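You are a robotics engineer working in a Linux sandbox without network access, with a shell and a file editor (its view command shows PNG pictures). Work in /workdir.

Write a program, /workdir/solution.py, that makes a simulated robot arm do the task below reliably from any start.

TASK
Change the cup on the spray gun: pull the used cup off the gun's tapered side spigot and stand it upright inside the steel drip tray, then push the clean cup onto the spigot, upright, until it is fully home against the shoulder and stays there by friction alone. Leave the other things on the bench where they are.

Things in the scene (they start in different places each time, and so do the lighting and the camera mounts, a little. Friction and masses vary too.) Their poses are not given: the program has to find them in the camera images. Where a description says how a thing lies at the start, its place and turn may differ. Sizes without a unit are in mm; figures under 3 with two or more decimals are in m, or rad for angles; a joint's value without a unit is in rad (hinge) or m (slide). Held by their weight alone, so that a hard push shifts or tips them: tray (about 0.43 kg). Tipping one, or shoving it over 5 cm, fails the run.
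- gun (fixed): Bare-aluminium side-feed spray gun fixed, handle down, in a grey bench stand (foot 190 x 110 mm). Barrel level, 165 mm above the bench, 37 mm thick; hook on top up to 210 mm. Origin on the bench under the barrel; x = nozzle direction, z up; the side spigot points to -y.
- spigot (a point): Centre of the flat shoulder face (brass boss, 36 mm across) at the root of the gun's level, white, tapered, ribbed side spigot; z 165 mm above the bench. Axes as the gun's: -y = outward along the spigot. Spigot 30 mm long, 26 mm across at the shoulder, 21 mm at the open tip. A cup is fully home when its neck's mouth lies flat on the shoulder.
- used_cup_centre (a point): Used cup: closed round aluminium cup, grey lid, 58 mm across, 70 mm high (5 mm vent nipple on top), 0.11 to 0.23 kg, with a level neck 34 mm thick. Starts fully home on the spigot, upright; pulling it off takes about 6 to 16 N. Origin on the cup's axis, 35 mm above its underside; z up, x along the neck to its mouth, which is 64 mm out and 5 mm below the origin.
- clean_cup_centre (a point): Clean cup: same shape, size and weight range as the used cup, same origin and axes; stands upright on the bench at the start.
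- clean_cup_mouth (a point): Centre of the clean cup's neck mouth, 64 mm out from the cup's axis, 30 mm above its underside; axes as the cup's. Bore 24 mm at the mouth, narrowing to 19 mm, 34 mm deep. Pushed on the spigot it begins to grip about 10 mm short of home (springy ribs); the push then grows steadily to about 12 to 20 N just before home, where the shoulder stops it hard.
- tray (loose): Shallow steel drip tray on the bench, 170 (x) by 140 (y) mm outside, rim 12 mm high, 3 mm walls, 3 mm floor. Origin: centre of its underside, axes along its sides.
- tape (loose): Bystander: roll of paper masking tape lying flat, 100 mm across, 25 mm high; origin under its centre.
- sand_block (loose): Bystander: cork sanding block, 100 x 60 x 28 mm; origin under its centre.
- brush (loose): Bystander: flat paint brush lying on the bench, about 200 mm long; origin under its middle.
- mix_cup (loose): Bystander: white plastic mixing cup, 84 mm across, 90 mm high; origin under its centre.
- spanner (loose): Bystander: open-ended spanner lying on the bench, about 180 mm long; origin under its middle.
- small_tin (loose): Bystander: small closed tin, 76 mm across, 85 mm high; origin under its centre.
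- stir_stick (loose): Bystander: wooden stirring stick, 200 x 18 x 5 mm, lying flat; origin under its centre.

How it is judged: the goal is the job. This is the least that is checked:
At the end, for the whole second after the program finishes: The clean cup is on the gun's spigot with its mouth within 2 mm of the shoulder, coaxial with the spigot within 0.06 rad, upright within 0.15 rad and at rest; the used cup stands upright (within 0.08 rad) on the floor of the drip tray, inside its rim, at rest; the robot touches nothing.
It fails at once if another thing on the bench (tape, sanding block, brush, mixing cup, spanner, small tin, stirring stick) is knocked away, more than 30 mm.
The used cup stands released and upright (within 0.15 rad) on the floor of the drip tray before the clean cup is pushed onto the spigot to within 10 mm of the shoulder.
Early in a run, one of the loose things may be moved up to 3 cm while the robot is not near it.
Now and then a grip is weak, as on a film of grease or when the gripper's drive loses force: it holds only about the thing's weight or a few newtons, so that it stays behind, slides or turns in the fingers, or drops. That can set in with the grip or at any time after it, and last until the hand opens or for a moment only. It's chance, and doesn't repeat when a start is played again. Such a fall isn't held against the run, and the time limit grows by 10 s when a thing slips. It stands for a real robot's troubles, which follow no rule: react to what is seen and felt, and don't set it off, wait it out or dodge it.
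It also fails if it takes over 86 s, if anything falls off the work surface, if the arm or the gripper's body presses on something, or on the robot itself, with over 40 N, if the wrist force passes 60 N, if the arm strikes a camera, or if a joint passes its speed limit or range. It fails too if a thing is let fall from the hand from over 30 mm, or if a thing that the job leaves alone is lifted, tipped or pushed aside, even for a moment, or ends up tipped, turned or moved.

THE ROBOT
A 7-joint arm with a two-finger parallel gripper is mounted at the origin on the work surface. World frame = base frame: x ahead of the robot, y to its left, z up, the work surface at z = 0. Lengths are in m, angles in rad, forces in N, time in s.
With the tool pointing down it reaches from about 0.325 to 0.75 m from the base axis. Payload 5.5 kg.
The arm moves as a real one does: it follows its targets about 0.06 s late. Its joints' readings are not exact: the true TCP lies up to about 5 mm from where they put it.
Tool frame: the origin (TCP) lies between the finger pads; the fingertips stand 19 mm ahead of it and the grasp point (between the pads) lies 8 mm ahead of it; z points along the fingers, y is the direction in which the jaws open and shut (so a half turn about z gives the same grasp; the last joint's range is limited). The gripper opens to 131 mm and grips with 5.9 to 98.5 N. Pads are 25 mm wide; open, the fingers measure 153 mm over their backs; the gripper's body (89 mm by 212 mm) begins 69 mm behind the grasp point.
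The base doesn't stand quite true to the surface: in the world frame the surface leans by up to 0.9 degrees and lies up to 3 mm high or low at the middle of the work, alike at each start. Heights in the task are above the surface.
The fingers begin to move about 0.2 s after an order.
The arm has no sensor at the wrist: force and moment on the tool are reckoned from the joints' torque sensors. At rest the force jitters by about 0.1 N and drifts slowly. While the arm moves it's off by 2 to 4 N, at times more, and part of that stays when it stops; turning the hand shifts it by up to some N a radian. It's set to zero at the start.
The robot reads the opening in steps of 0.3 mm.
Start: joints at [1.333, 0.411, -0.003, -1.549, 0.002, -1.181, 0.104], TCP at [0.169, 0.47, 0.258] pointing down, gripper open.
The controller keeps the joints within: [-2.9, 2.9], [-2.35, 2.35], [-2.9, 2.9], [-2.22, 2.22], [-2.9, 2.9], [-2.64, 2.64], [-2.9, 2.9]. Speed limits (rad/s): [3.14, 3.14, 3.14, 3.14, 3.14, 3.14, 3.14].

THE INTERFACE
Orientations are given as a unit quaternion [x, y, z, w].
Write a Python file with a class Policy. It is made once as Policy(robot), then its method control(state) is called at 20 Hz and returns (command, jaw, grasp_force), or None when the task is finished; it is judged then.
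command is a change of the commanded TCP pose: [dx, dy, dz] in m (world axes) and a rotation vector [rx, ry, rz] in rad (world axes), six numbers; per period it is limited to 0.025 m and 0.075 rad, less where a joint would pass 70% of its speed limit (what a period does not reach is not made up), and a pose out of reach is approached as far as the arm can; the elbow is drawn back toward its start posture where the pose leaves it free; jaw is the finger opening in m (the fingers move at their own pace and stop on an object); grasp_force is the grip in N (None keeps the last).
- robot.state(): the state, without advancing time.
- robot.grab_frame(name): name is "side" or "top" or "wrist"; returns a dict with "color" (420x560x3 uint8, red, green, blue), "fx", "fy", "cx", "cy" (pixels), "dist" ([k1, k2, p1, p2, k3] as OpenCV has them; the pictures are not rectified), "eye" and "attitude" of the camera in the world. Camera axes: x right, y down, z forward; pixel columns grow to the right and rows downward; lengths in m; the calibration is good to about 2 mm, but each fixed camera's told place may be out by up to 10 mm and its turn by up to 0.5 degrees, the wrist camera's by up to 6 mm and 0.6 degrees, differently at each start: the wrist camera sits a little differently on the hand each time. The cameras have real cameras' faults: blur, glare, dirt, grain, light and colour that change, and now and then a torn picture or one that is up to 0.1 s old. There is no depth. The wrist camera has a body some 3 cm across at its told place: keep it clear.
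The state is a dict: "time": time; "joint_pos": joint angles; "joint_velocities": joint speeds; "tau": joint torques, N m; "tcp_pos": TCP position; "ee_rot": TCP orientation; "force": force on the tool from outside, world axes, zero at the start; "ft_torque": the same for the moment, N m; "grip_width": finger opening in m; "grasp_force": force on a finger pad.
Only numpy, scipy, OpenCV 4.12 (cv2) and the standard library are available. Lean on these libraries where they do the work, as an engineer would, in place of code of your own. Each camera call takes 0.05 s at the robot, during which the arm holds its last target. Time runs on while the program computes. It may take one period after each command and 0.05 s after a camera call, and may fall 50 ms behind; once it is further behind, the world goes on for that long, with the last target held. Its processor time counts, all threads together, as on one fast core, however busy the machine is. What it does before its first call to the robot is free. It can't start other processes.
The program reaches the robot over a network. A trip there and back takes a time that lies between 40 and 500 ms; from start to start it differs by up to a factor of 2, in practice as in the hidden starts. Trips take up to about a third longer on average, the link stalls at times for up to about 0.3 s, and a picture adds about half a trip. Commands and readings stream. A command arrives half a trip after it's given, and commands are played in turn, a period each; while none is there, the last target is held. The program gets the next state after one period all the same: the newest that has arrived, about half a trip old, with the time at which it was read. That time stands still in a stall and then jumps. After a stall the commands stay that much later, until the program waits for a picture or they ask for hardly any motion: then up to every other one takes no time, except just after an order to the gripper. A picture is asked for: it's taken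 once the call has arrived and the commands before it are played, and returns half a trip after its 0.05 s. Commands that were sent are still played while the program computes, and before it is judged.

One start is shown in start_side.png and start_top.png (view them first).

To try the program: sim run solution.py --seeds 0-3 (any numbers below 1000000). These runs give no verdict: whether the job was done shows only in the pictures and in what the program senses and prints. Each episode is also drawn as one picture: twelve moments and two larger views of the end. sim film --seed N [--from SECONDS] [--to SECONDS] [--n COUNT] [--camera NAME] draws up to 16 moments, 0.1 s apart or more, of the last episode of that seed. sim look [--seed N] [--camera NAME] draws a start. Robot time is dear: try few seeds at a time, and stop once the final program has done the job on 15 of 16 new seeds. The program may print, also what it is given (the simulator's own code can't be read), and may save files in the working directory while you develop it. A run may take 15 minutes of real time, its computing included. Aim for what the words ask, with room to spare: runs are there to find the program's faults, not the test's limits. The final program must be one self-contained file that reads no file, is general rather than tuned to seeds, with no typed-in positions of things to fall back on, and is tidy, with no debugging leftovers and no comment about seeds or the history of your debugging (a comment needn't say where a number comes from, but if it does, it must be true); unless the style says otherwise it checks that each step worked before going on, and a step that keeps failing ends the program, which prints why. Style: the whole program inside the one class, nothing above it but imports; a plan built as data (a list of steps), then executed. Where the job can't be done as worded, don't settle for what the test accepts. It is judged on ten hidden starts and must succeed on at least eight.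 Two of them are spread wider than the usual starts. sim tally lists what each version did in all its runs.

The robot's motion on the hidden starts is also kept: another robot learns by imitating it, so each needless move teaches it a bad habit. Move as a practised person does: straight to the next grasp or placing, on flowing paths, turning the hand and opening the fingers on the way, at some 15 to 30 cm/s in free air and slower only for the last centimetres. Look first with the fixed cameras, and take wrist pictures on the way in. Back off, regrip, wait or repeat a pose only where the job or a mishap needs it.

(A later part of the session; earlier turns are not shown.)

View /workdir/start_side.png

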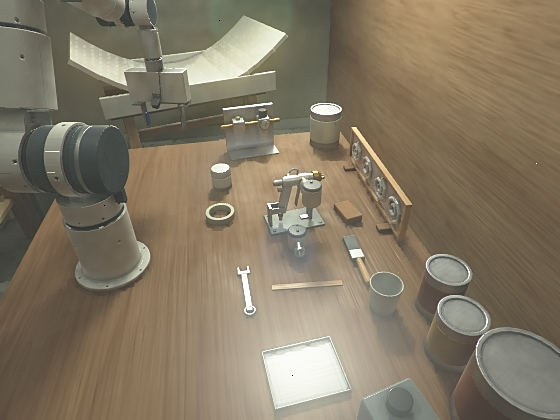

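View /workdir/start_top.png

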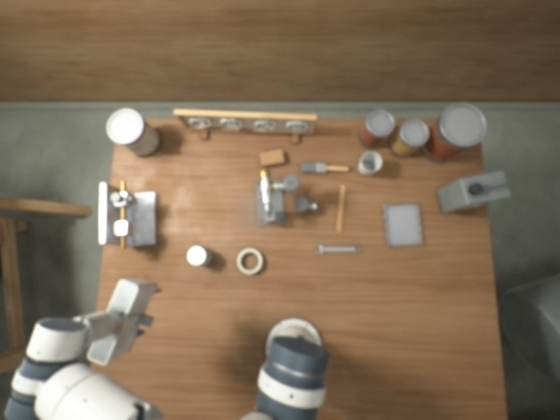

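```bash
cd /workdir; cat > dev/an3.py <<'E'
from u import *
import sys,glob; sys.path.insert(0,'/workdir')
from solution import Policy
np.set_printoptions(suppress=True,linewidth=200)
P=Policy(None); ims=[]
for s in sys.argv[1:]:
    r=pickle.load(open(f'/workdir/data/run_{s}.pkl','rb')); L=r['log']
    t=np.array([l[1]['time'] for l in L]); m=np.array([l[1]['tcp_pos'] for l in L]); c=np.array([l[2][:3] for l in L]); c0=c.copy(); ks=[]
    for i in (3,5,6,8):
        f=r['frames'][i]; H=P.pose(f['eye'],R.from_quat(f['attitude']).as_rotvec())@np.linalg.inv(r['told'])
        k=np.where(t<f['state']['time']-.01)[0][-1]; c[k:]-=.7*(H[:3,3]-c0[k-1]); ks.append(k)
        print(s,((f['state']['tcp_pos']-c[k-1])*1e3).round(1),end=' ')
    best=min(np.arange(.05,.5,.005),key=lambda d:np.std(m-np.array([np.interp(t-d,t,x) for x in c.T]).T,axis=0).sum()); print(best)
    e=(m-np.array([np.interp(t-best,t,x) for x in c.T]).T)*1e3
    im=np.full((330,1900,3),255,np.uint8)
    for y in range(-6,10,2): cv2.line(im,(0,190-20*y),(1900,190-20*y),(200,)*3 if y else (0,0,0))
    for k in ks: cv2.line(im,(int(t[k]*95),0),(int(t[k]*95),330),(0,200,200))
    for j,col in enumerate([(0,0,255),(0,160,0),(255,0,0)]): cv2.polylines(im,[np.c_[t*95,190-20*e[:,j]].astype(np.int32)],False,col)
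    cv2.polylines(im,[np.c_[t*95,330-300*m[:,2]].astype(np.int32)],False,(0,0,0))
    ims.append(im)
cv2.imwrite('/tmp/w.png',np.vstack(ims[:3]))
E
python3 dev/an3.py 8 1 19 3 12 17
```

View /tmp/w.png

```text
8 [0.6 4.4 2.5] 8 [1.7 3.8 1.9] 8 [1.9 4.  1.7] 8 [1.5 2.1 2.7] 0.21999999999999992
1 [1.2 2.5 2.4] 1 [0.9 2.8 2.5] 1 [1.8 2.3 3. ] 1 [2.6 3.7 3.7] 0.2549999999999999
19 [0.9 4.5 2.3] 19 [0.5 2.8 1.3] 19 [1.3 2.2 3.1] 19 [2.1 2.  2.7] 0.24499999999999988
3 [1.1 4.4 2.8] 3 [2.6 4.2 1.2] 3 [2.1 3.  3. ] 3 [1.8 2.7 2.5] 0.2549999999999999
12 [1.6 4.4 2. ] 12 [1.7 2.8 3.3] 12 [2.2 3.  3.5] 12 [ 0.4  4.7 -0.1] 0.22499999999999992
17 [1.2 4.2 2.9] 17 [1.8 2.7 3.1] 17 [0.9 3.4 2.1] 17 [1.7 3.1 2.7] 0.2599999999999999
```

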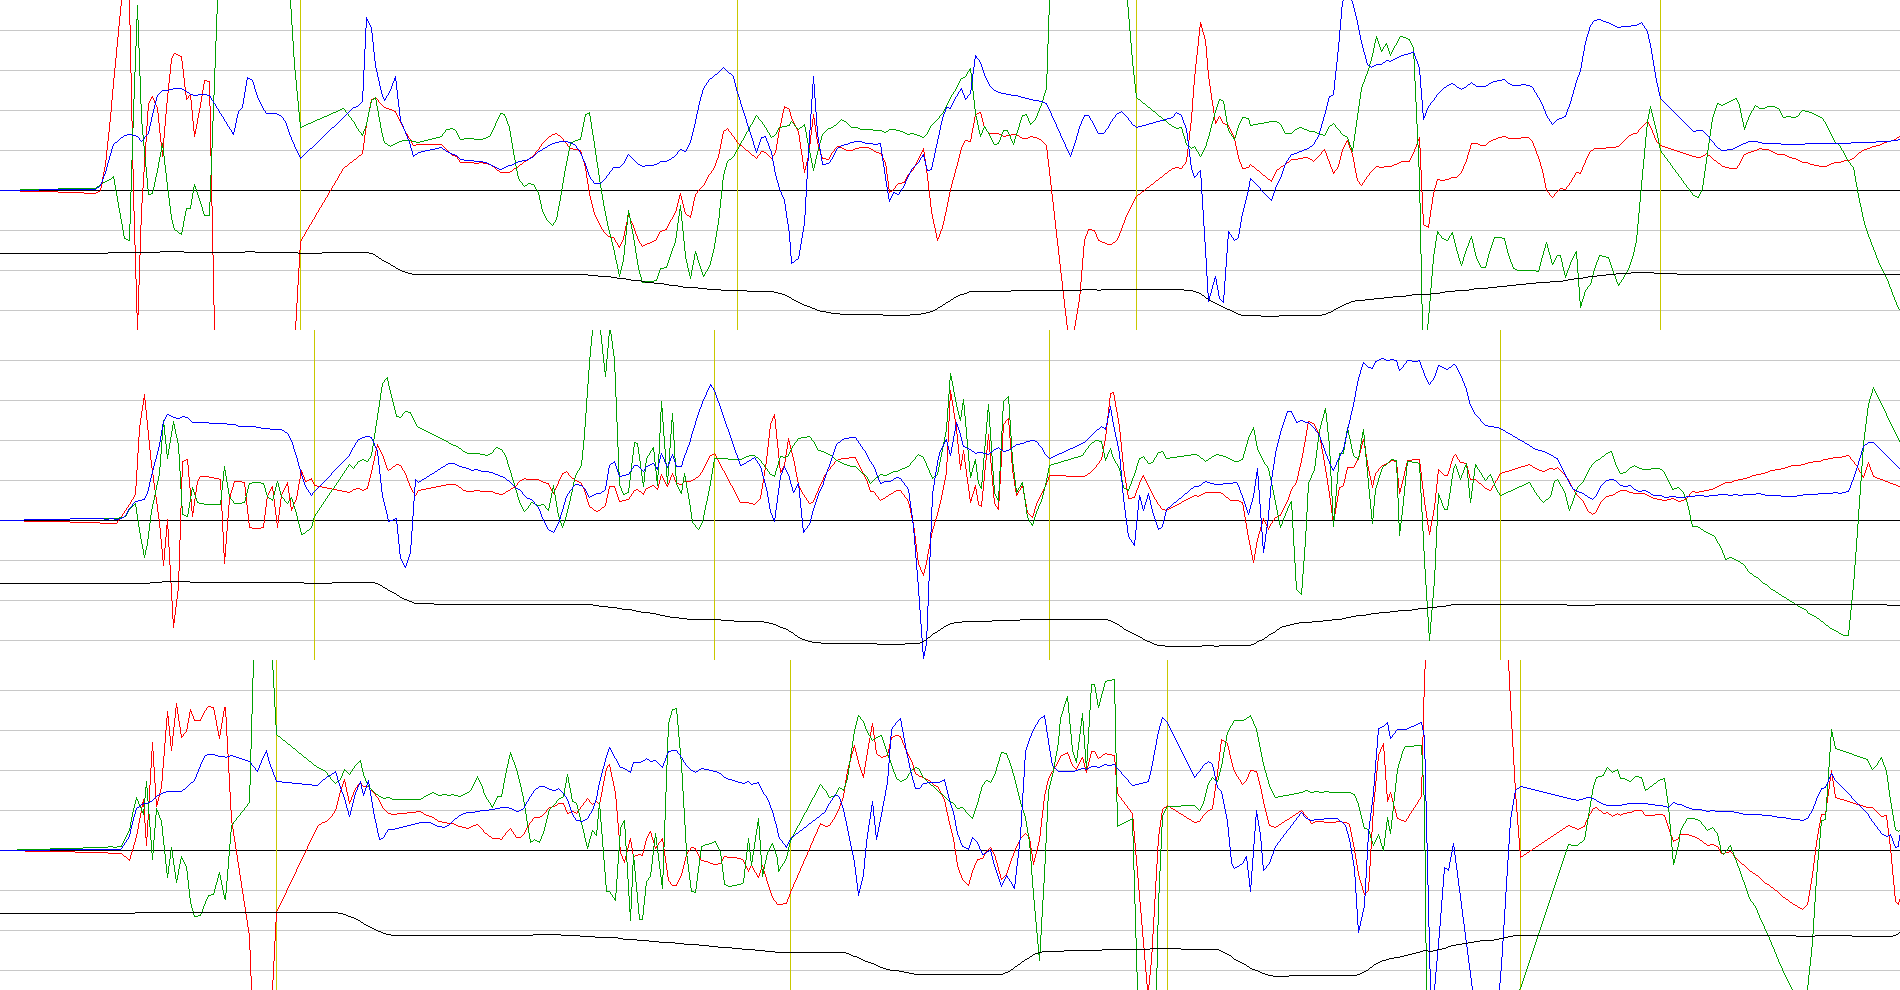

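```bash
cd /workdir; python3 - <<'E'
t=open('solution.py').read()
a=t.index("    def wrist_picture"); b=t.index("        view = self.picture(\"wrist\")\n        self.state")
t=t[:a]+'''    def wrist_view(self):
        """A wrist picture with the true mount applied and the hand masked out."""
'''+t[b:]
t=t.replace('''        if settle:
            self.target = self.target + 0.7 * (self.coordinates(hand) - self.target)
            self.sent = self.hand_pose(self.target)
''','')
open('solution.py','w').write(t)
E
cat > dev/rp.py <<'E'
from u import *
import sys,glob; sys.path.insert(0,'/workdir')
from solution import Policy
np.set_printoptions(suppress=True,linewidth=200)
class Rb:
    def grab_frame(s,n): return s.f
    def state(s): return s.f['state']
def replay(s):
    r=pickle.load(open(f'/workdir/data/run_{s}.pkl','rb')); P=Policy(Rb()); P.mount,P.told_mount=r['mount'],r['told']
    def view(i):
        f=P.robot.f=r['frames'][i]; return P.wrist_view() if f['cam']=='wrist' else P.picture(f['cam'])
    return P,r,view
def draw(P,n,T,v,size=480):
    p,t=P.outline(n,T,v); px=P.project(v,P.apply(T,p)); tt=P.project(v,P.apply(T,p+1e-5*t))-px
    nn=tt[:,::-1]*(1,-1)/np.linalg.norm(tt,axis=1,keepdims=True); return show((v,px,nn,*P.edge_offsets(v,px,nn,2)),size)
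E
cat > dev/an4.py <<'E'
from rp import *
A=[];out=[]
for s in sys.argv[1:]:
    P,r,view=replay(s); o=f'{s}'
    for st,n,vs,g,T,m in r['fits']:
        V=[view(i) for i,_ in vs] if st!='survey' else 0
        if st in('grip_used_cup','grip_on_bench'):
            z=[P.fit(n,T,v,(.005,.005,.01,0,0,.05),3)[0][2,3]*1e3-(165 if n=='gun' else 30) for v in (V[:1],V[1:],V)]
            o+=f' | {n} {(T[:2,3]*1e3).round()} {np.round(z,1)}'; A.append([*T[:2,3],n=='gun',1,*z])
        if st in('stand_in_tray','start_on_spigot','line_up','carry_to_tray') and n=='cup':
            U,m=P.fit(n,T,V,(.005,.005,.01,0,0,.05),4); W,m2=P.fit(n,T,V,(.005,.005,.01,0,.2,.05),4); d=np.linalg.inv(T)@W
            o+=f' | held dz {(U-T)[2,3]*1e3:.1f} m{m:.2f} free {d[2,3]*1e3:.1f} {d[0,2]:.3f}'; out.append(draw(P,n,T,V[0]))
        if n=='bare gun': out.append(draw(P,n,T,V[0]))
    print(o)
A=np.array(A); c=np.linalg.lstsq(A[:,:4],A[:,4:])[0]; print(c.T,(A[:,:4]@c-A[:,4:]).std(0))
cv2.imwrite('/tmp/w.png',tile(out[:12],4))
E
python3 dev/an4.py 1 3 8 12 17 19
```

View /tmp/w.png

```text
1 | gun [646. 259.] [5.6 5.4 5.3] | held dz -0.3 m0.54 free 0.5 0.006 | cup [ 438. -316.] [1.1 2.6 0.4] | held dz 2.2 m0.68 free 2.6 0.013
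3 | gun [584. 147.] [4.7 4.7 4.3] | held dz -2.7 m0.72 free -2.2 0.004 | cup [521.  91.] [2.7 3.3 2.9] | held dz 1.0 m0.67 free 2.0 0.015
8 | gun [612. 224.] [5.6 5.1 5.1] | held dz -2.1 m0.49 free -2.2 -0.001 | cup [ 545. -373.] [2.4 5.5 3.7] | held dz 3.1 m0.69 free 2.3 -0.010
12 | gun [617.  81.] [4.8 5.7 4.9] | held dz 0.5 m0.59 free 0.1 -0.004 | cup [568.  47.] [2.5 5.1 2.8] | held dz 3.5 m0.60 free 1.6 -0.033
17 | gun [536.  42.] [3.6 4.9 3.7] | held dz 3.9 m0.52 free 0.1 -0.035 | cup [543.  21.] [2.6 4.5 3.1] | held dz 0.9 m0.60 free 0.3 -0.004
19 | gun [454. 238.] [3.7 3.9 3.3] | held dz 0.2 m0.56 free 0.0 -0.001 | cup [624. -99.] [5.  5.4 4.7] | held dz 5.9 m0.62 free 2.0 -0.032
[[13.84688574  1.26926827  1.11623785 -4.61899829]
 [12.71855487 -1.44593635  0.4926884  -2.60786845]
 [15.82466338  0.21032336  0.90285136 -5.5985655 ]] [0.47420313 0.46370096 0.47873829]
```

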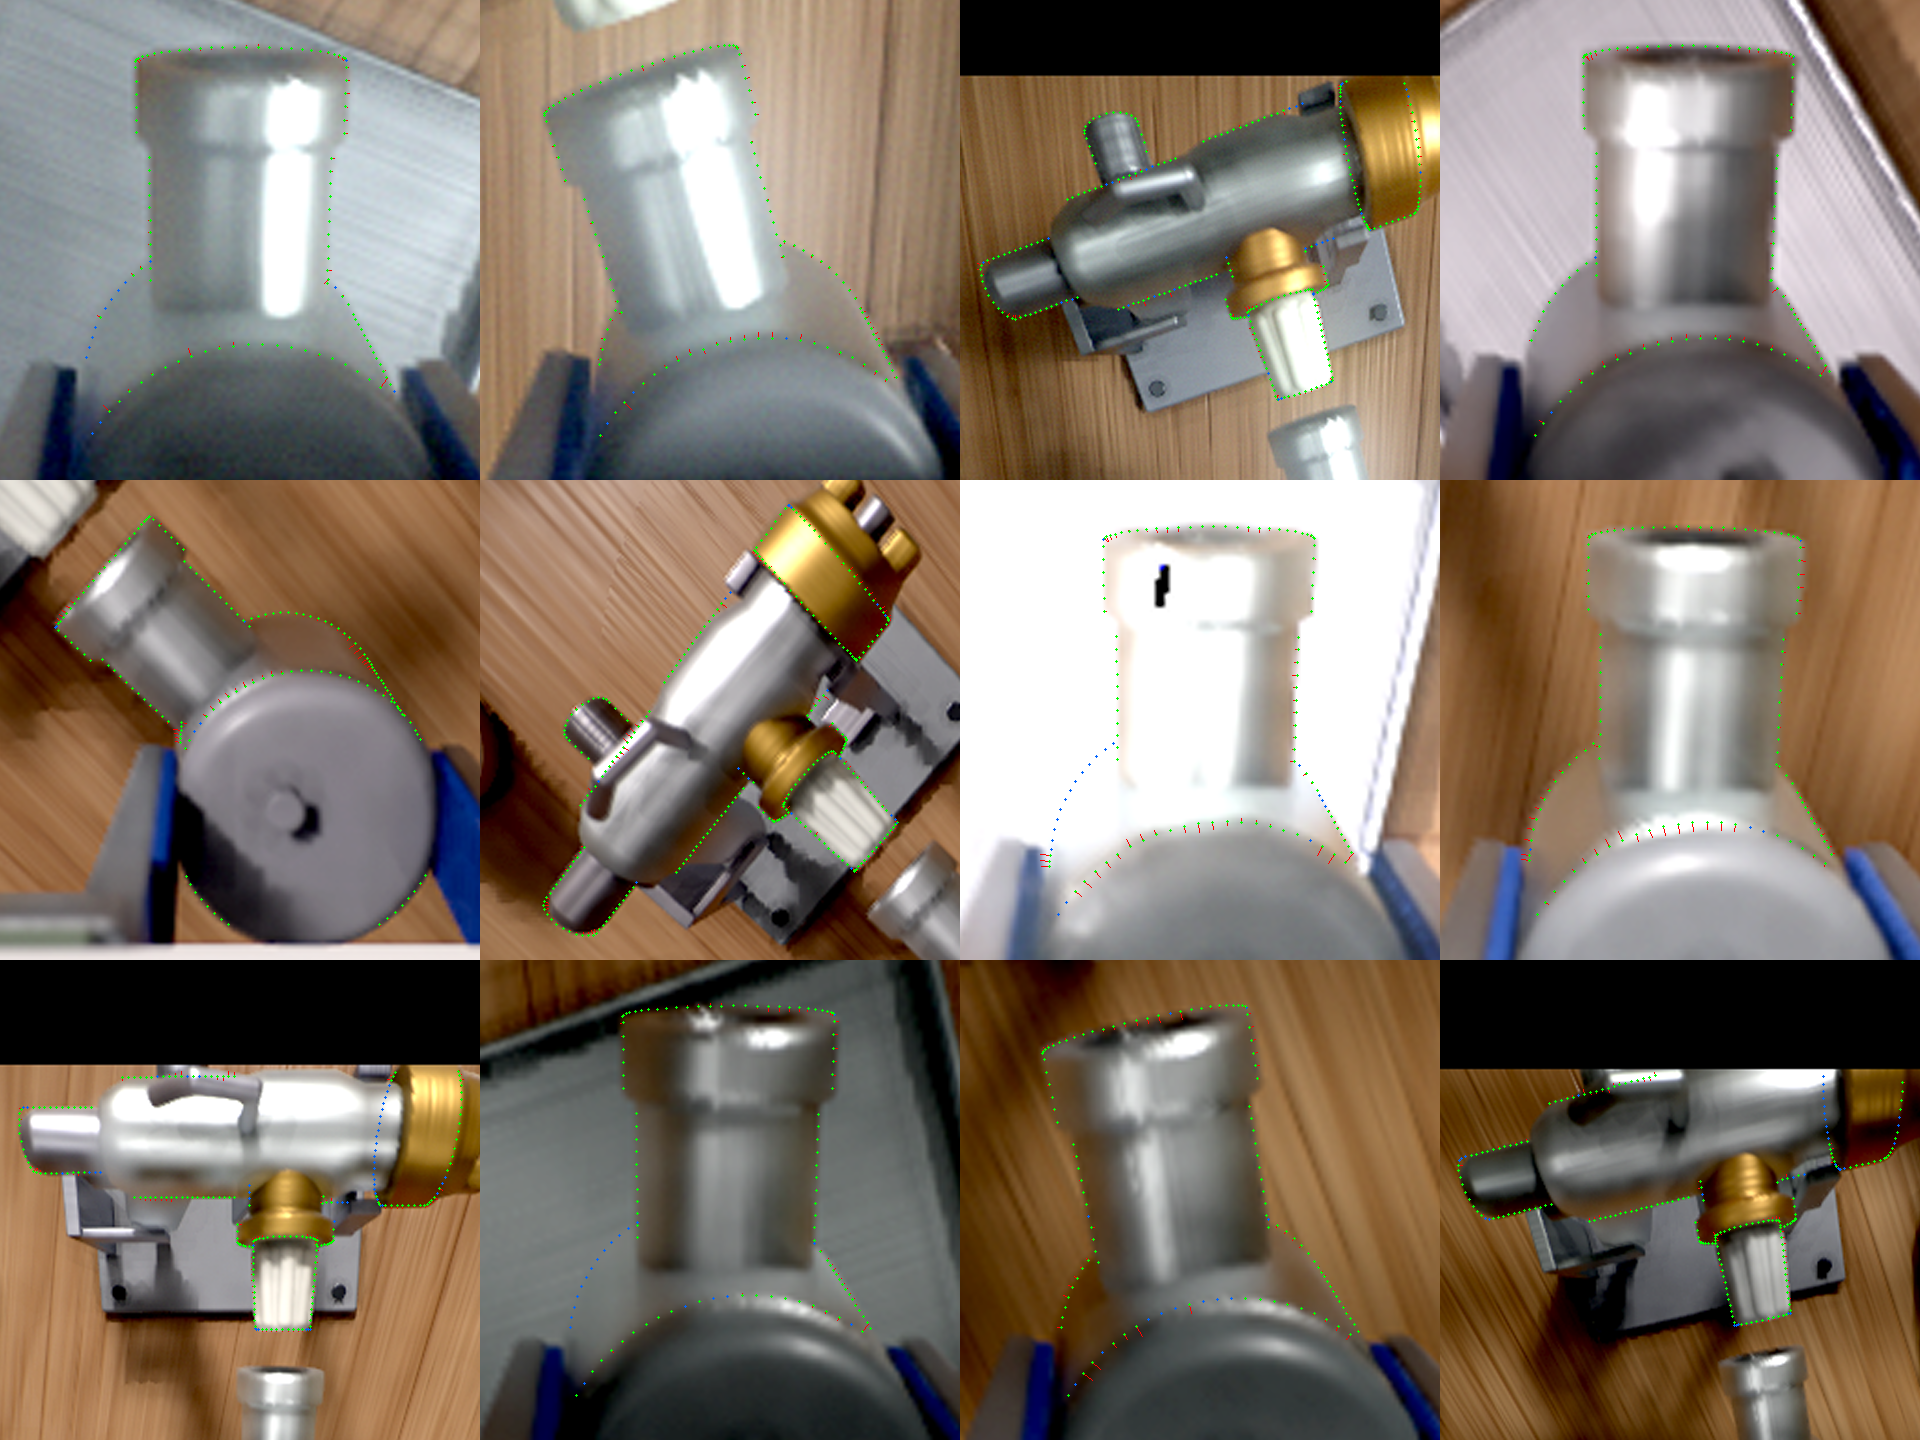

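```bash
cd /workdir; cat > /tmp/ed.py <<'E'
t=open('solution.py').read()
def between(a,b,new):
    global t
    i=t.index(a); j=t.index(b,i); t=t[:i]+new+t[j:]
def rep(a,b):
    global t
    assert t.count(a)==1,a; t=t.replace(a,b)
between("    PERIOD = 0.05","    def execute",'''    PERIOD = 0.05
    TRIES = 4
    START = (0.169, 0.47, 0.258)        # the TCP's commanded position at the start
    BENCH_LEAN = (0.0, -0.013, 0.0)     # rotation vector of the bench in the base frame, measured with the wrist camera
    AREA_CENTRE, AREA_HALF = (0.5, 0.0), (0.29, 0.56)   # the part of the bench that is searched
    FAST, NEAR, TURN_RATE = 0.29, 0.12, 1.3
    OPEN, FIRM, GENTLE, HOME_FORCE = 0.085, 70.0, 20.0, 25.0
    NECK_HEIGHT, NECK_LENGTH, SPIGOT_HEIGHT, SPIGOT_LENGTH, TRAY_FLOOR = 0.030, 0.064, 0.165, 0.030, 0.003
    DEEP, HIGH = 0.014, 0.039           # TCP above the neck's axis: fingertips beside the neck, or clear above it
    EDGE, BINS, GREY, BRASS = 0, 12, 12, 13     # cue maps: one for each edge direction, then the two colours

    def __init__(self, robot):
        self.robot = robot
        self.templates = self.make_templates()
        self.models = self.make_models()
        self.state = self.target = self.sent = self.free_force = None
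        self.stalled = False
        self.jaw, self.grip_force = 0.131, self.FIRM
        self.told_mount = self.mount = None     # the wrist camera in the hand's frame
        self.seat = self.tray = self.clean_spot = self.hover_view = None
        self.held, self.shifted = None, False   # the held cup in the hand's frame, and whether it has slipped there
        self.cups, self.pots, self.ruled_out = {}, [], []
        self.steps = self.execute(self.make_plan())

    # ---------------------------------------------------------------- the plan

    def make_plan(self):
        """Each step is (action, arguments, {mishap: steps to take before the action is tried again})."""
        def step(action, *arguments, **remedies):
            return action, arguments, {mishap.replace("_", " "): steps for mishap, steps in remedies.items()}

        def pick(cup):
            approach = step(self.approach_cup, cup, no_upright_cup_there=[step(self.look_around, cup)])
            return [approach, step(self.grip_on_bench, cup, no_grip=[step(self.let_go), approach])]

        def fetch(cup):
            return [step(self.rise_over_fall, cup), step(self.look_around, cup), *pick(cup)]

        regrip = [step(self.let_go), step(self.regrip_on_spigot, no_grip=[step(self.let_go)])]
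        pick_afresh = [step(self.put_back), *pick("clean")]
        carry = step(self.carry_to_tray, cup_lost=fetch("used"))
        line_up = step(self.line_up, cup_lost=fetch("clean"), cup_slipped=pick_afresh)
        enter = step(self.enter_spigot, cup_lost=[*fetch("clean"), line_up], spigot_missed=[*pick_afresh, line_up])
        return [
            step(self.survey),
            step(self.approach_gun),
            step(self.grip_used_cup, no_grip=[step(self.let_go)]),
            step(self.pull_off, cup_slipped=regrip),
            carry,
            step(self.stand_in_tray, cup_lost=[*fetch("used"), carry]),
            *pick("clean"),
            line_up,
            enter,
            step(self.push_home, cup_not_home=regrip, cup_lost=[*fetch("clean"), line_up, enter]),
            step(self.withdraw),
        ]

''')
rep('''        self.state = state
        if self.target is None:
            self.target = self.coordinates(self.hand())
            self.sent = self.hand()
''','''        self.stalled = self.state is not None and state["time"] <= self.state["time"]
        self.state = state
        if self.target is None:
            at_start = np.linalg.norm(state["tcp_pos"] - self.START) < 0.007
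            self.target = np.r_[self.START if at_start else state["tcp_pos"], self.heading(self.hand()), 0, 0]
            self.sent = self.hand_pose(self.target)
''')
rep("self.jaw, self.GRIP_FORCE","self.jaw, self.grip_force")
between("    def survey","    # ---------------------------------------------------------------- motion",'''    def survey(self):
        """Find everything with the fixed cameras, and the wrist camera's true mount from the finger pads."""
        views = [self.picture("top"), self.picture("side")]
        self.seat, gun_score = self.search(views, "gun", self.SPIGOT_HEIGHT)[0]
        self.tray, tray_score = self.search(views, "tray", 0, avoid=self.under_gun())[0]
        if min(gun_score, tray_score) < 0.48:
            return "gun or tray not seen"
        taken = [*self.under_gun(), (self.tray[:3, 3], 0.085)]
        pots = self.search(views, "pot", 0, avoid=taken, count=2)
        clean = self.cups["clean"] = self.likeliest_cup(views, taken, pots)[0]
        self.pots = [pot for pot, _ in pots if np.linalg.norm((clean - pot)[:2, 3]) > 0.055]
        if not self.calibrate_mount():
            return "finger pads not seen"
        self.jaw = self.OPEN
        yield

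    def approach_gun(self):
        above = self.coordinates(self.seat @ self.grip_pose(0.093))
        yield from self.glide(self.route(above, above[2]))
        view = yield from self.resting_view()
        seat, _ = self.search([view], "gun", self.SPIGOT_HEIGHT, near=self.seat, turn=0.3)[0]
        seat, match = self.fit("gun", seat, [view], (0.01, 0.01, 0.004, 0, 0, 0.1))
        if match < 0.33:
            return "gun not seen from the wrist"
        self.seat, self.hover_view = seat, view

    def grip_used_cup(self):
        yield from self.glide(self.descent(self.seat @ self.grip_pose(self.DEEP)))
        view = yield from self.close_and_look()
        seat, match = self.fit("gun", self.seat, [self.hover_view, view], (0.005, 0.005, 0.004, 0, 0, 0.05), 3)
        if match > 0.33:
            self.seat = seat
        if not (yield from self.fingers_closed()):
            return "no grip"
        self.held = np.linalg.inv(self.hand()) @ self.seat

    def pull_off(self):
        loose, clear = (self.coordinates(self.hand_for(self.seat, (-out, 0, 0))) for out in (0.014, 0.06))
        if not (yield from self.glide([(loose, 0.04), (clear, self.NEAR)], self.gripping)):
            _, gap, match = self.cup_on_spigot((yield from self.resting_view()))
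            if match > 0.3 and (gap < 0.018 or not self.carrying()):
                return "cup slipped"

    def regrip_on_spigot(self):
        cup, _, match = self.cup_on_spigot((yield from self.resting_view()))
        if match < 0.25:
            return "no cup seen on the spigot"
        turn = self.heading(self.hand()) - self.heading(cup)
        height = self.DEEP if np.cos(turn) > 0.88 else self.HIGH
        yield from self.glide([(self.coordinates(cup @ self.grip_pose(height, turn)), self.NEAR)])
        self.jaw, self.free_force = 0.0, self.state["force"]
        if not (yield from self.fingers_closed()):
            return "no grip"
        self.held = np.linalg.inv(self.hand()) @ cup

    def carry_to_tray(self):
        """Bring the used cup above the tray; there, look where the tray lies now and how the cup is held."""
        above = self.coordinates(self.pose((0, 0, 0.07)) @ self.place_in_tray(self.yaw_toward_next_grasp()))
        if not (yield from self.glide(self.route(above, above[2]), self.carrying)):
            return "cup lost"
        view = yield from self.resting_view()
        self.measure_held(view)
        tray, score = self.search([view], "tray", self.bench_height(self.tray), near=self.tray, turn=0.5)[0]
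        if score < 0.3:
            return "tray not seen from the wrist"
        self.tray = tray

    def stand_in_tray(self):
        if not (yield from self.set_down("used", self.place_in_tray(self.target[3]))):
            return "cup lost"
        for _ in range(2):
            cup, match = self.fit("cup", self.cups["used"], [self.wrist_view()], (0.005, 0.005, 0, 0, 0, 0.1), 8)
            if match > 0.25:
                self.cups["used"] = cup
                return None
        return "cup lost"

    def approach_cup(self, name):
        """Go above a cup that stands on the bench and measure its pose."""
        cup = self.cups[name]
        above = self.coordinates(self.choose_grasp(name, rough=True) @ self.pose((0, 0, -0.09)))
        while self.clearance(self.hand_pose(above)) < 0.015:
            above[2] += 0.01
        yield from self.glide(self.route(above, 0.125))
        view = yield from self.resting_view()
        found, score = self.search([view], "cup", self.standing(cup)[2, 3], near=cup, avoid=self.other_cups(name))[0]
        found, match = self.fit("cup", self.standing(found), [view], (0.01, 0.01, 0, 0, 0, 0.2))
        if score < 0.35 or match < 0.4:
            return "no upright cup there"
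        self.cups[name], self.ruled_out = found, []
        if name == "clean" and self.clean_spot is None:
            self.clean_spot = found

    def grip_on_bench(self, name):
        yield from self.glide(self.descent(self.choose_grasp(name)))
        view = yield from self.close_and_look()
        cup, match = self.fit("cup", self.cups[name], [view], (0.003, 0.003, 0, 0, 0, 0.05), 4)
        if match > 0.4:
            self.cups[name] = cup
        if not (yield from self.fingers_closed()):
            return "no grip"
        self.held = np.linalg.inv(self.hand()) @ self.cups.pop(name)
        self.held[1, 3] = 0     # the jaws centre a loose cup

    def line_up(self):
        """Carry the clean cup in front of the spigot and measure both in one picture."""
        staging, front = (self.coordinates(self.hand_for(self.seat, (-out, 0, 0))) for out in (0.062, 0.043))
        lifted = min(self.target[2] + 0.045, staging[2])
        if not (yield from self.glide([*self.route(staging, lifted), (front, self.NEAR)], self.carrying)):
            return "cup lost"
        for _ in range(2):
            view = yield from self.resting_view()
            seat, match = self.fit("bare gun", self.seat, [view], (0.001, 0.001, 0, 0, 0, 0.002), 4)
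            if self.measure_held(view) and match > 0.3:
                self.seat = seat
                break
        if not self.carrying():
            return "cup lost"
        if self.shifted:
            return "cup slipped"

    def enter_spigot(self):
        """Slide the neck over the spigot's tip; if the mouth butts on the tip, ease off and aim a little aside."""
        self.free_force = self.state["force"]
        for aim in np.array([(0, 0), (0, 2.2), (0, -2.2), (0, 4.4), (2, 1), (-2, 1)]) / 1000:
            if aim.any():
                yield from self.glide([(self.coordinates(self.hand_for(self.seat, (-0.036, *aim))), 0.04)])
                yield from self.hold(5)
            for _ in range(60):
                mouth = self.mouth(self.hand())
                if not self.carrying():
                    return "cup lost"
                if mouth[0] > 0.005 - self.SPIGOT_LENGTH:
                    return None
                if self.push_force() > 8:
                    break
                steer = 0.12 * (aim - mouth[1:]) * (mouth[0] < -0.001 - self.SPIGOT_LENGTH)
                yield from self.nudge((0.0012, *steer))
        yield from self.glide([(self.coordinates(self.hand_for(self.seat, (-0.05, 0, 0))), self.NEAR)])
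        return "spigot missed"

    def push_home(self):
        """Push until the shoulder stops the cup, release it and measure the gap that is left."""
        for _ in range(80):
            force, depth = self.push_force(), self.mouth(self.hand())[0]
            if force > self.HOME_FORCE or depth > 0.0025 or not self.gripping():
                break
            short_of_home = self.mouth(self.hand_pose(self.target))[0] < 0.003
            yield from self.nudge((0.0016 if short_of_home else 0.0006 if force > 6 else 0.0003, 0, 0))
        firm = force > self.HOME_FORCE
        yield from self.let_go()
        for _ in range(3):
            _, gap, match = self.cup_on_spigot(self.wrist_view())
            if match > 0.3:
                return None if firm and gap < 0.0013 else "cup not home"
        if not firm:
            return "cup lost"
        return None if depth > -0.0015 else "cup not home"

    def withdraw(self):
        yield from self.glide([(self.coordinates(self.hand_pose(self.target) @ self.pose((0, 0, -0.075))), 0.2)])

    def set_down(self, name, hand):
        """Lower the held cup until it is felt to stand, and release it; say whether it was still in the hand."""
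        load, down, up = self.state["force"][2], self.coordinates(hand), np.eye(6)[2]
        doubt = 0.005 if self.shifted else 0.001
        for _ in self.glide([(down + (doubt + 0.01) * up, 0.18), (down + doubt * up, 0.05)], self.carrying):
            if self.target[2] < down[2] + 0.02:
                self.grip_force = self.GENTLE   # an early touch then slides the cup instead of loading the wrist
            yield
        if not self.carrying():
            return False
        while self.state["force"][2] < load + 6 and self.target[2] > down[2] - doubt:
            yield from self.nudge((0, 0, -0.0003))
        self.cups[name] = self.standing(hand @ self.held)
        yield from self.let_go()
        return True

    def let_go(self):
        """Take the strain off the arm and open the fingers."""
        self.jaw, self.held, self.shifted = self.OPEN, None, False
        strain = np.clip(self.target - self.coordinates(self.hand()), -0.02, 0.02)
        for period in range(40):
            if self.state["grip_width"] > self.OPEN - 0.012:
                self.grip_force = self.FIRM
                return None
            self.target = self.target - strain / 2 * (period < 2)
            yield
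        return "fingers did not open"

    def put_back(self):
        """Stand the clean cup where it was found, so that it can be gripped squarely again."""
        hand = self.placing([(0, self.clean_spot)])
        above = self.coordinates(self.pose((0, 0, 0.05)) @ hand)
        yield from self.glide(self.route(above, above[2]), self.carrying)
        self.measure_held((yield from self.resting_view()))
        self.shifted = True
        if not (yield from self.set_down("clean", self.placing([(0, self.clean_spot)]))):
            yield from self.rise_over_fall("clean")

    def rise_over_fall(self, name):
        """Open the hand and take the wrist camera up above the place where a cup left it."""
        self.cups[name] = self.standing(self.hand())
        self.jaw, self.grip_force, self.held, self.shifted = self.OPEN, self.FIRM, None, False
        yield from self.glide([(np.r_[self.state["tcp_pos"][:2], 0.21, self.target[3], 0, 0], 0.2)])

    def look_around(self, name):
        """Look for a cup that is not where it was thought to be: first widely from the wrist, then from afar."""
        taken = self.other_cups(name) + [(pot[:3, 3], 0.055) for pot in self.pots]
        view = yield from self.resting_view()
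        cup, match = self.likeliest_cup([view], taken, near=self.cups[name], radius=0.15)
        if match < 0.42:
            self.ruled_out.append((self.cups[name][:3, 3], 0.04))
            views = [self.picture("top"), self.picture("side")]
            cup, match = self.likeliest_cup(views, taken + self.under_gun() + self.ruled_out)
        if match < 0.25:
            return "no upright cup in sight"
        self.cups[name] = self.standing(cup)

    # ---------------------------------------------------------------- touch

    def hand(self):
        return self.pose(self.state["tcp_pos"], Rotation.from_quat(self.state["ee_rot"]).as_rotvec())

    def gripping(self):
        """Whether the fingers lie across a cup's full diameter."""
        return 0.0558 < self.state["grip_width"] < 0.061

    def carrying(self):
        return self.state["grip_width"] > 0.026

    def fingers_closed(self):
        for _ in range(30):
            yield
            if self.state["grasp_force"] > 0.7 * self.FIRM or not self.carrying():
                yield
                return self.gripping()
        return False

    def push_force(self):
        return (self.free_force - self.state["force"]) @ self.seat[:3, 0]

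    def mouth(self, hand):
        """Where the held cup's mouth is for a hand pose, from the shoulder, in the seat's axes."""
        along_neck = (self.NECK_LENGTH, 0, 0)
        return self.apply(np.linalg.inv(self.seat) @ hand @ self.held, along_neck) - along_neck

''')
rep('''        self.target = self.target + np.r_[self.seat[:3, :3] @ shift, 0, 0, 0]
''','''        """One period of feeling the way, in the seat's axes; no advance is made without fresh readings."""
        if not self.stalled:
            self.target = self.target + np.r_[self.seat[:3, :3] @ shift, 0, 0, 0]
''')
rep('''            times.append(times[-1] + max(np.linalg.norm(change[:3]) / speed, np.linalg.norm(change[3:]) / self.TURN_RATE))
''','''            distance, angle = np.linalg.norm(change[:3]), np.linalg.norm(change[3:])
            times.append(times[-1] + max(distance / speed, angle / self.TURN_RATE))
''')
between("    def sweep_is_clear","    # ---------------------------------------------------------------- geometry",'''    def route(self, goal, lowest):
        """The way to the goal with the least rise, and swerve away from the gun, that keeps clear of everything."""
        def room(points):
            return min(self.clearance(self.hand_pose(point), self.held) for point in points)

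        wanted = min(0.022, room([self.target, goal]) - 0.003)
        detours = sorted(itertools.product(np.arange(0, 0.16, 0.03), (0, 0.05)), key=sum)
        best, most = None, -np.inf
        for rise, swerve in detours:
            start, end = self.target.copy(), goal.copy()
            start[2], end[2] = max(start[2], lowest + rise), max(end[2], lowest + rise)
            start[:2] -= swerve * self.seat[:2, 0]
            gap = room([*np.linspace(self.target, start, 4), *np.linspace(start, end, 16), *np.linspace(end, goal, 4)])
            if gap > most + 0.001:
                best, most = [(start, 0.22), (end, self.FAST), (goal, 0.22)], gap
            if gap > wanted:
                break
        return best

    def descent(self, grasp):
        """Come into line above a grasp before the fingertips pass the lid, then go straight in."""
        entry, goal = self.coordinates(grasp @ self.pose((0, 0, -0.06))), self.coordinates(grasp)
        return (self.route(entry, entry[2]) if self.target[2] > goal[2] + 0.02 else []) + [(goal, 0.16)]

    def clearance(self, hand, held=None, ignore=None):
        """Least distance from the hand (with the space behind it) and its load to the gun, the cups and the pots.

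        Things are balls (x, y, z, radius) and the moving parts are boxes, in mm.
        """
        gun = [(96, y, 0, 21) for y in range(-65, 95, 15)] + [(x, 0, 0, 13) for x in (44, 55, 66)]
        gun += [(96, y, 33, 12) for y in (15, 30, 45)] + [(120, 37, 0, 12)]
        gun += [(96, y, z, 28) for y in (-30, 10, 50, 95) for z in (-45, -90, -135)]
        groups = [(self.seat, np.array(gun))] + [(pot, np.array([(0, 0, 52, 52)])) for pot in self.pots]
        groups += [(cup, np.array([(0, 0, 16, 36), (50, 0, 0, 22)]))
                   for name, cup in self.cups.items() if name != ignore]
        centres = np.vstack([self.apply(frame, balls[:, :3] / 1000) for frame, balls in groups])
        radii = np.concatenate([balls[:, 3] for _, balls in groups])
        parts = [(hand, (-45, -106, -400), (45, 106, -61)),     # body
                 (hand, (-85, -25, -400), (0, 25, -70)),        # bracket on its back
                 (hand, (0, -42, -400), (101, 0, -143)),        # camera
                 (hand, (-13, -58, -400), (13, 58, 19))]        # fingers
        if held is not None:
            parts += [(hand @ held, (-27, -27, -30), (27, 27, 45)), (hand @ held, (0, -17, -17), (64, 17, 17))]
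        gaps = []
        for frame, low, high in parts:
            local = 1000 * (centres - frame[:3, 3]) @ frame[:3, :3]
            gaps.append(np.linalg.norm(local - local.clip(low, high), axis=1) - radii)
        return np.min(gaps) / 1000

    def awkwardness(self, hand, margin, held=None, ignore=None):
        """Cost of a hand pose for being near things, over unsearched ground or near the last joint's stop."""
        corners = self.apply(hand, [(x, y, -0.1) for x in (-0.045, 0.045) for y in (-0.106, 0.106)])
        overhang = np.max(np.abs(corners[:, :2] - self.AREA_CENTRE) - self.AREA_HALF)
        crowding = margin - self.clearance(hand, held, ignore)
        return 300 * max(crowding, 0) + 40 * max(overhang, 0) + 100 * self.overturn(hand)

    def overturn(self, hand):
        point = self.coordinates(hand)
        return max(abs(point[3] - self.neutral_yaw(point)) - 2.72, 0)

    def choose_grasp(self, name, rough=False):
        """The grasp nearest to 'deep, camera over the neck' that has room at the cup and can be brought to the gun.

        A rough choice, from the fixed cameras, leaves more room; the final one stays near the hand's present yaw.
        """
        margin, turning_cost = (0.024, 0.05) if rough else (0.012, 0.9)
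        options = [(abs(turn) + 6 * abs(pitch) + 0.5 * (height == self.HIGH), height, turn, pitch)
                   for turn in np.arange(-20, 21) / 10 for pitch in (0, -0.25, 0.25)
                   for height in (self.DEEP, self.HIGH) if height == self.HIGH or abs(turn) <= 0.4]
        best, least = None, np.inf
        for cost, *option in sorted(options):
            if cost > least:
                break
            grip = self.grip_pose(*option)
            hand = self.cups[name] @ grip
            cost += self.awkwardness(hand, margin, ignore=name) + 100 * self.overturn(self.seat @ grip)
            cost += turning_cost * abs(self.coordinates(hand)[3] - self.target[3])
            if cost < least:
                best, least = hand, cost
        return best

    def yaw_toward_next_grasp(self):
        """As much of the turn to the clean cup's grasp as fits into the trip to the tray."""
        turn = self.coordinates(self.choose_grasp("clean", rough=True))[3] - self.target[3]
        free = np.linalg.norm(self.tray[:2, 3] - self.target[:2]) / self.FAST * self.TURN_RATE
        return self.target[3] + np.clip(turn, -free, free)

    def place_in_tray(self, yaw):
        """Hand pose near a given yaw that stands the held cup, neck and all, about the middle of the tray."""
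        neck = self.heading(self.grip_pose(0, yaw) @ self.held)
        middles = [(10 * np.hypot(x, y), self.upright(self.apply(self.tray, (x, y, 0)), neck))
                   for x in (0, -0.022, 0.022) for y in (0, -0.012, 0.012)]
        return self.placing([(cost, middle @ self.pose((-0.012, 0, 0))) for cost, middle in middles])

    def placing(self, spots):
        """Hand pose that stands the held cup on one of the (cost, pose) spots, turned there if the hand needs room."""
        options = [(cost + abs(turn), turn, spot) for cost, spot in spots for turn in np.arange(-12, 13) / 4]
        best, least = None, np.inf
        for cost, turn, spot in sorted(options, key=lambda option: option[0]):
            if cost > least:
                break
            hand = self.hand_for(self.standing(spot @ self.pose(rotvec=(0, 0, turn))))
            cost += self.awkwardness(hand, 0.02, self.held) + 0.3 * abs(self.coordinates(hand)[3] - self.target[3])
            if cost < least:
                best, least = hand, cost
        return best

''')
rep('''    def grip_pose(''','''    def standing(self, pose):
        """A cup that stands on the bench, or on the tray's floor, under a given pose."""
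        in_tray = np.all(np.abs(self.apply(np.linalg.inv(self.tray), pose[:3, 3])[:2]) < (0.085, 0.07))
        height = self.bench_height(pose) + self.TRAY_FLOOR * in_tray + self.NECK_HEIGHT
        return self.upright((*pose[:2, 3], height), self.heading(pose))

    def under_gun(self):
        """Discs (centre, radius) that cover the foot of the gun's stand."""
        return [(self.apply(self.seat, (0.096, y, 0)), 0.07) for y in (-0.02, 0.025, 0.07)]

    def other_cups(self, name):
        return [(cup[:3, 3], 0.045) for other, cup in self.cups.items() if other != name]

    def grip_pose(''')
between("    def wrist_view","    def cup_on_spigot",'''    def wrist_view(self):
        """A wrist picture with the true mount applied, and the hand's body and the fingers' fronts masked out."""
        view = self.picture("wrist")
        self.state = self.robot.state()
        hand = view["hand"] = view["pose"] @ np.linalg.inv(self.told_mount)
        view["pose"] = hand @ self.mount
        half = 500 * self.state["grip_width"]
        finger = [(14, -1, 18), (14, 10, 18), (8, -1, 18), (8, 0, -60), (14, 22, -60)]
        shapes = [[(x, side * (half + y), z) for x, y, z in finger] for side in (-1, 1)]
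        shapes.append([(x, y, -81) for x in (30, -80) for y in (-200, 200)])
        for shape in shapes:
            corners = self.project(view, self.apply(hand, np.array(shape) / 1000))
            cv2.fillConvexPoly(view["clear"], cv2.convexHull(corners.round().astype(np.int32)), 0)
        return view

    def resting_view(self):
        yield from self.hold(3)
        return self.wrist_view()

    def close_and_look(self):
        """Order the fingers shut and take a picture in the moment before they move."""
        yield
        self.jaw = 0.0
        yield from self.hold(2)
        return self.wrist_view()

    def likeliest_cup(self, views, avoid, pots=(), **where):
        """The place most like an upright cup and not more like a pot, and its outline's match in the last view."""
        ranked = []
        for cup, score in self.search(views, "cup", self.NECK_HEIGHT, avoid=avoid, count=6, **where):
            _, match = self.fit("cup", cup, views[-1:], (0.01, 0.01, 0.002, 0, 0, 0.1), 4)
            is_pot = any(np.linalg.norm((cup - pot)[:2, 3]) < 0.055 and rival > score for pot, rival in pots)
            ranked.append((score + 1.5 * match - is_pot, cup, match))
        return max(ranked, key=lambda entry: entry[0])[1:]

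    def measure_held(self, view):
        """Measure how the cup sits in the fingers, note whether it has slipped, and say whether it was seen.

        One picture gives its height and tilt only roughly, so these are kept unless they have clearly changed.
        """
        hand = view["hand"]
        cup, match = self.fit("cup", hand @ self.held, [view], (0.002, 0.002, 0, 0, 0, 0.05), 4)
        loose = (0.005, 0.005, 0.01, *(0.2 * np.abs(self.held[1, :2])), 0.05)
        slips = [self.pose()]
        if match < 0.45:
            slips += [self.pose((x, 0, z), (0, pitch, 0))
                      for x in (-0.007, 0, 0.007) for z in (0, 0.012, 0.024) for pitch in (-0.4, -0.2, 0, 0.2)]
        moved, moved_match = max((self.fit("cup", hand @ slip @ self.held, [view], loose) for slip in slips),
                                 key=lambda fit: fit[1])
        change = np.linalg.inv(hand @ self.held) @ moved
        far = np.linalg.norm(change[:3, 3]) > 0.004 or np.linalg.norm(change[:2, 2]) > 0.06
        if far and moved_match > max(match + 0.07, 0.35):
            cup, match, self.shifted = moved, moved_match, True
        if match > 0.3:
            self.held = np.linalg.inv(hand) @ cup
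        return match > 0.3

''')
rep("near=None, turn=np.pi,","near=None, radius=0.06, turn=np.pi,")
rep("np.full(2, 0.06)","np.full(2, radius)")
rep("self.REACH_CENTRE, np.array(self.REACH_HALF)","self.AREA_CENTRE, np.array(self.AREA_HALF)")
open('solution.py','w').write(t)
E
python3 /tmp/ed.py; python3 dev/an4.py 1 3 8 12 17 19
cat > dev/sm.py <<'E'
from rp import *
out=[]
for s in sys.argv[1:]:
    P,r,view=replay(s); o=f'{s}:'; M=[]
    for step,st,tg,jaw,seat,held in r['log']:
        if step in('enter_spigot','push_home') and held is not None:
            P.state,P.seat,P.held=st,seat,held; M.append(np.r_[P.mouth(P.hand())*1e3,st['force']@seat[:3,:3]]); H=held
    if M:
        M=np.array(M); at=lambda x:M[np.argmax(M[:,0]>x)]
        o+=f' phi {P.heading(H):.1f} h{H[2,3]*1e3:.0f} tip{at(-30.5)[1:3].round(1)} mid{at(-4)[1:3].round(1)} F{(at(-4)-M[1])[4:].round()} end {M[-1,0]:.1f}'
    pk={}
    for l in r['log']: pk[l[0]]=max(pk.get(l[0],0),np.linalg.norm(l[1]['force']))
    o+=' Fpk '+' '.join(f'{v:.0f}' for v in list(pk.values())[1:])
    b={}
    for st,n,vs,g,T,m in r['fits']:
        if st!='survey' or n=='hand':
            k=(n,vs[-1][0]); b[k]=max(b.get(k,(0,)),(m,T),key=lambda x:x[0])
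    o+=' m '+' '.join(f'{v[0]*100:.0f}' for v in b.values())+' s '+' '.join(f'{x[3][0][1]*100:.0f}' for x in r['search'])
    v=list(b.values()); o+=f' gap {((v[-2][1]-v[-1][1])[:3,3]@v[-2][1][:3,0])*1e3:.1f} q7 {max(abs(l[1]["joint_pos"][6]) for l in r["log"]):.2f}'
    print(o)
    f=sorted(glob.glob(f'/workdir/pics/film_*_{s}.png'),key=lambda x:int(x.split('_')[-2]))[-1]; im=cv2.imread(f)[675:]
    im=np.hstack([im[40:330,150:470],im[90:380,700:1130]]); cv2.putText(im,s,(5,25),0,.8,(0,255,255),2); out.append(im)
cv2.imwrite('/tmp/e.png',tile(out,2))
E
bash dev/go.sh 0,1,2,4,6,11; python3 dev/sm.py 0 1 2 4 6 11
```

View /tmp/e.png

```text
1 | gun [646. 259.] [5.6 5.4 5.3] | held dz -0.7 m0.50 free -1.2 -0.003 | cup [ 438. -316.] [1.  2.6 0.3] | held dz 2.1 m0.59 free 2.0 0.005
3 | gun [584. 147.] [4.7 4.7 4.3] | held dz -2.9 m0.67 free -2.8 0.001 | cup [521.  91.] [2.7 3.3 2.9] | held dz 0.9 m0.65 free 1.8 0.014
8 | gun [612. 224.] [5.6 5.1 5.1] | held dz -2.1 m0.51 free -2.1 0.000 | cup [ 545. -373.] [2.4 5.5 3.7] | held dz 2.4 m0.68 free 1.6 -0.015
12 | gun [617.  81.] [4.8 5.7 4.9] | held dz 0.5 m0.56 free 0.2 -0.003 | cup [568.  47.] [2.5 4.9 2.9] | held dz 2.6 m0.58 free 1.7 -0.032
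17 | gun [536.  42.] [3.6 4.9 3.7] | held dz 4.1 m0.50 free 1.8 0.018 | cup [543.  21.] [2.6 4.5 3.1] | held dz 0.7 m0.55 free 0.2 -0.005
19 | gun [454. 238.] [3.7 3.9 3.3] | held dz -0.5 m0.52 free -2.0 -0.012 | cup [624. -99.] [5.  5.4 4.7] | held dz 5.9 m0.59 free 2.0 -0.032
[[13.98440185  1.3185266   1.10957123 -4.69947946]
 [12.65602499 -1.57617589  0.56540933 -2.62314696]
 [16.07554942  0.38998392  0.83271861 -5.70226013]] [0.47420343 0.44451954 0.4784734 ]
seed 0: ran (20.97 s, 0.66 s of it while the program computed)
 {'wrist_N': 31.73, 'joint_speed': 0.4}
     survey@0.0 approach_gun@1.0 grip_used_cup@3.5 pull_off@4.9 carry_to_tray@5.9 stand_in_tray@7.9 approach_cup@10.1 grip_on_bench@12.3 line_up@13.7 enter_spigot@15.4 push_home@16.4 withdraw@18.8
seed 1: ran (23.22 s, 0.62 s of it while the program computed)
 {'wrist_N': 25.87, 'joint_speed': 0.29}
     survey@0.0 approach_gun@1.0 grip_used_cup@3.6 pull_off@5.0 carry_to_tray@6.0 stand_in_tray@7.9 approach_cup@11.1 grip_on_bench@13.1 line_up@14.6 enter_spigot@17.9 push_home@18.9 withdraw@21.1
seed 2: ran (21.61 s, 0.4 s of it while the program computed)
 {'wrist_N': 31.49, 'joint_speed': 0.28}
     survey@0.0 approach_gun@0.9 grip_used_cup@3.2 pull_off@4.6 carry_to_tray@5.6 stand_in_tray@7.1 approach_cup@8.8 grip_on_bench@11.5 line_up@12.9 enter_spigot@16.1 push_home@17.0 withdraw@19.5
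seed 4: ran (20.26 s, 0.39 s of it while the program computed)
 {'wrist_N': 29.96, 'joint_speed': 0.32}
     survey@0.0 approach_gun@1.0 grip_used_cup@3.3 pull_off@4.8 carry_to_tray@5.9 stand_in_tray@7.0 approach_cup@8.9 grip_on_bench@11.0 line_up@12.5 enter_spigot@15.1 push_home@16.0 withdraw@18.1
seed 6: ran (20.55 s, 0.55 s of it while the program computed)
 {'wrist_N': 31.41, 'joint_speed': 0.47}
     survey@0.0 approach_gun@0.8 grip_used_cup@3.4 pull_off@4.7 carry_to_tray@5.7 stand_in_tray@7.8 approach_cup@9.8 grip_on_bench@12.0 line_up@13.4 enter_spigot@15.2 push_home@16.1 withdraw@18.5
seed 11: ran (22.92 s, 0.55 s of it while the program computed)
 {'wrist_N': 33.18, 'joint_speed': 0.43}
     survey@0.0 approach_gun@0.8 grip_used_cup@3.7 pull_off@5.2 carry_to_tray@6.2 stand_in_tray@8.5 approach_cup@10.5 grip_on_bench@12.8 line_up@14.3 enter_spigot@17.0 push_home@18.1 withdraw@20.9
seed 0 drawn, picture: /workdir/pics/film_36_0.png
seed 1 drawn, picture: /workdir/pics/film_36_1.png
seed 2 drawn, picture: /workdir/pics/film_36_2.png
seed 4 drawn, picture: /workdir/pics/film_36_4.png
seed 6 drawn, picture: /workdir/pics/film_36_6.png
seed 11 drawn, picture: /workdir/pics/film_36_11.png
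6 run

0: phi 0.4 h13 tip[-0.1 -0.1] mid[ 0.1 -0. ] F[-4. -1.] end 0.2 Fpk 5 3 8 6 18 8 5 7 4 33 5 m 85 60 51 43 40 70 54 47 58 58 46 s 60 87 83 61 79 80 81 gap -1.0 q7 2.35
1: phi -0.3 h12 tip[ 1.  -1.8] mid[0.3 0.4] F[ 0. -3.] end -0.1 Fpk 4 5 7 7 16 6 8 7 4 28 4 m 93 63 58 47 47 65 46 52 67 56 54 s 63 92 78 77 78 71 81 gap -0.2 q7 2.68
2: phi 0.0 h13 tip[ 0.4 -0.3] mid[ 0.4 -0.5] F[1. 0.] end 0.2 Fpk 4 4 10 5 32 5 3 6 2 32 4 m 96 64 57 48 33 66 58 47 64 54 55 s 69 84 85 81 80 77 77 gap -0.8 q7 0.96
4: phi 0.0 h12 tip[ 0.2 -0.2] mid[ 0.4 -0.3] F[4. 4.] end -0.0 Fpk 4 5 8 5 19 6 5 6 3 30 4 m 94 56 52 68 58 75 62 43 64 53 45 s 59 76 87 70 75 76 89 gap -0.7 q7 1.64
6: phi 0.0 h14 tip[ 1.1 -0.5] mid[0.7 1.2] F[-7. -8.] end 0.3 Fpk 7 4 7 5 14 9 8 6 3 33 3 m 89 51 48 37 30 67 58 36 56 45 43 s 70 89 81 61 71 75 77 gap -0.2 q7 2.34
11: phi -0.4 h13 tip[-0.3  0.9] mid[0.2 0.6] F[-0. -5.] end 0.0 Fpk 4 5 7 4 18 5 6 4 5 34 3 m 95 63 59 46 43 67 49 51 59 52 58 s 67 87 74 74 80 79 80 gap -0.9 q7 2.64
```

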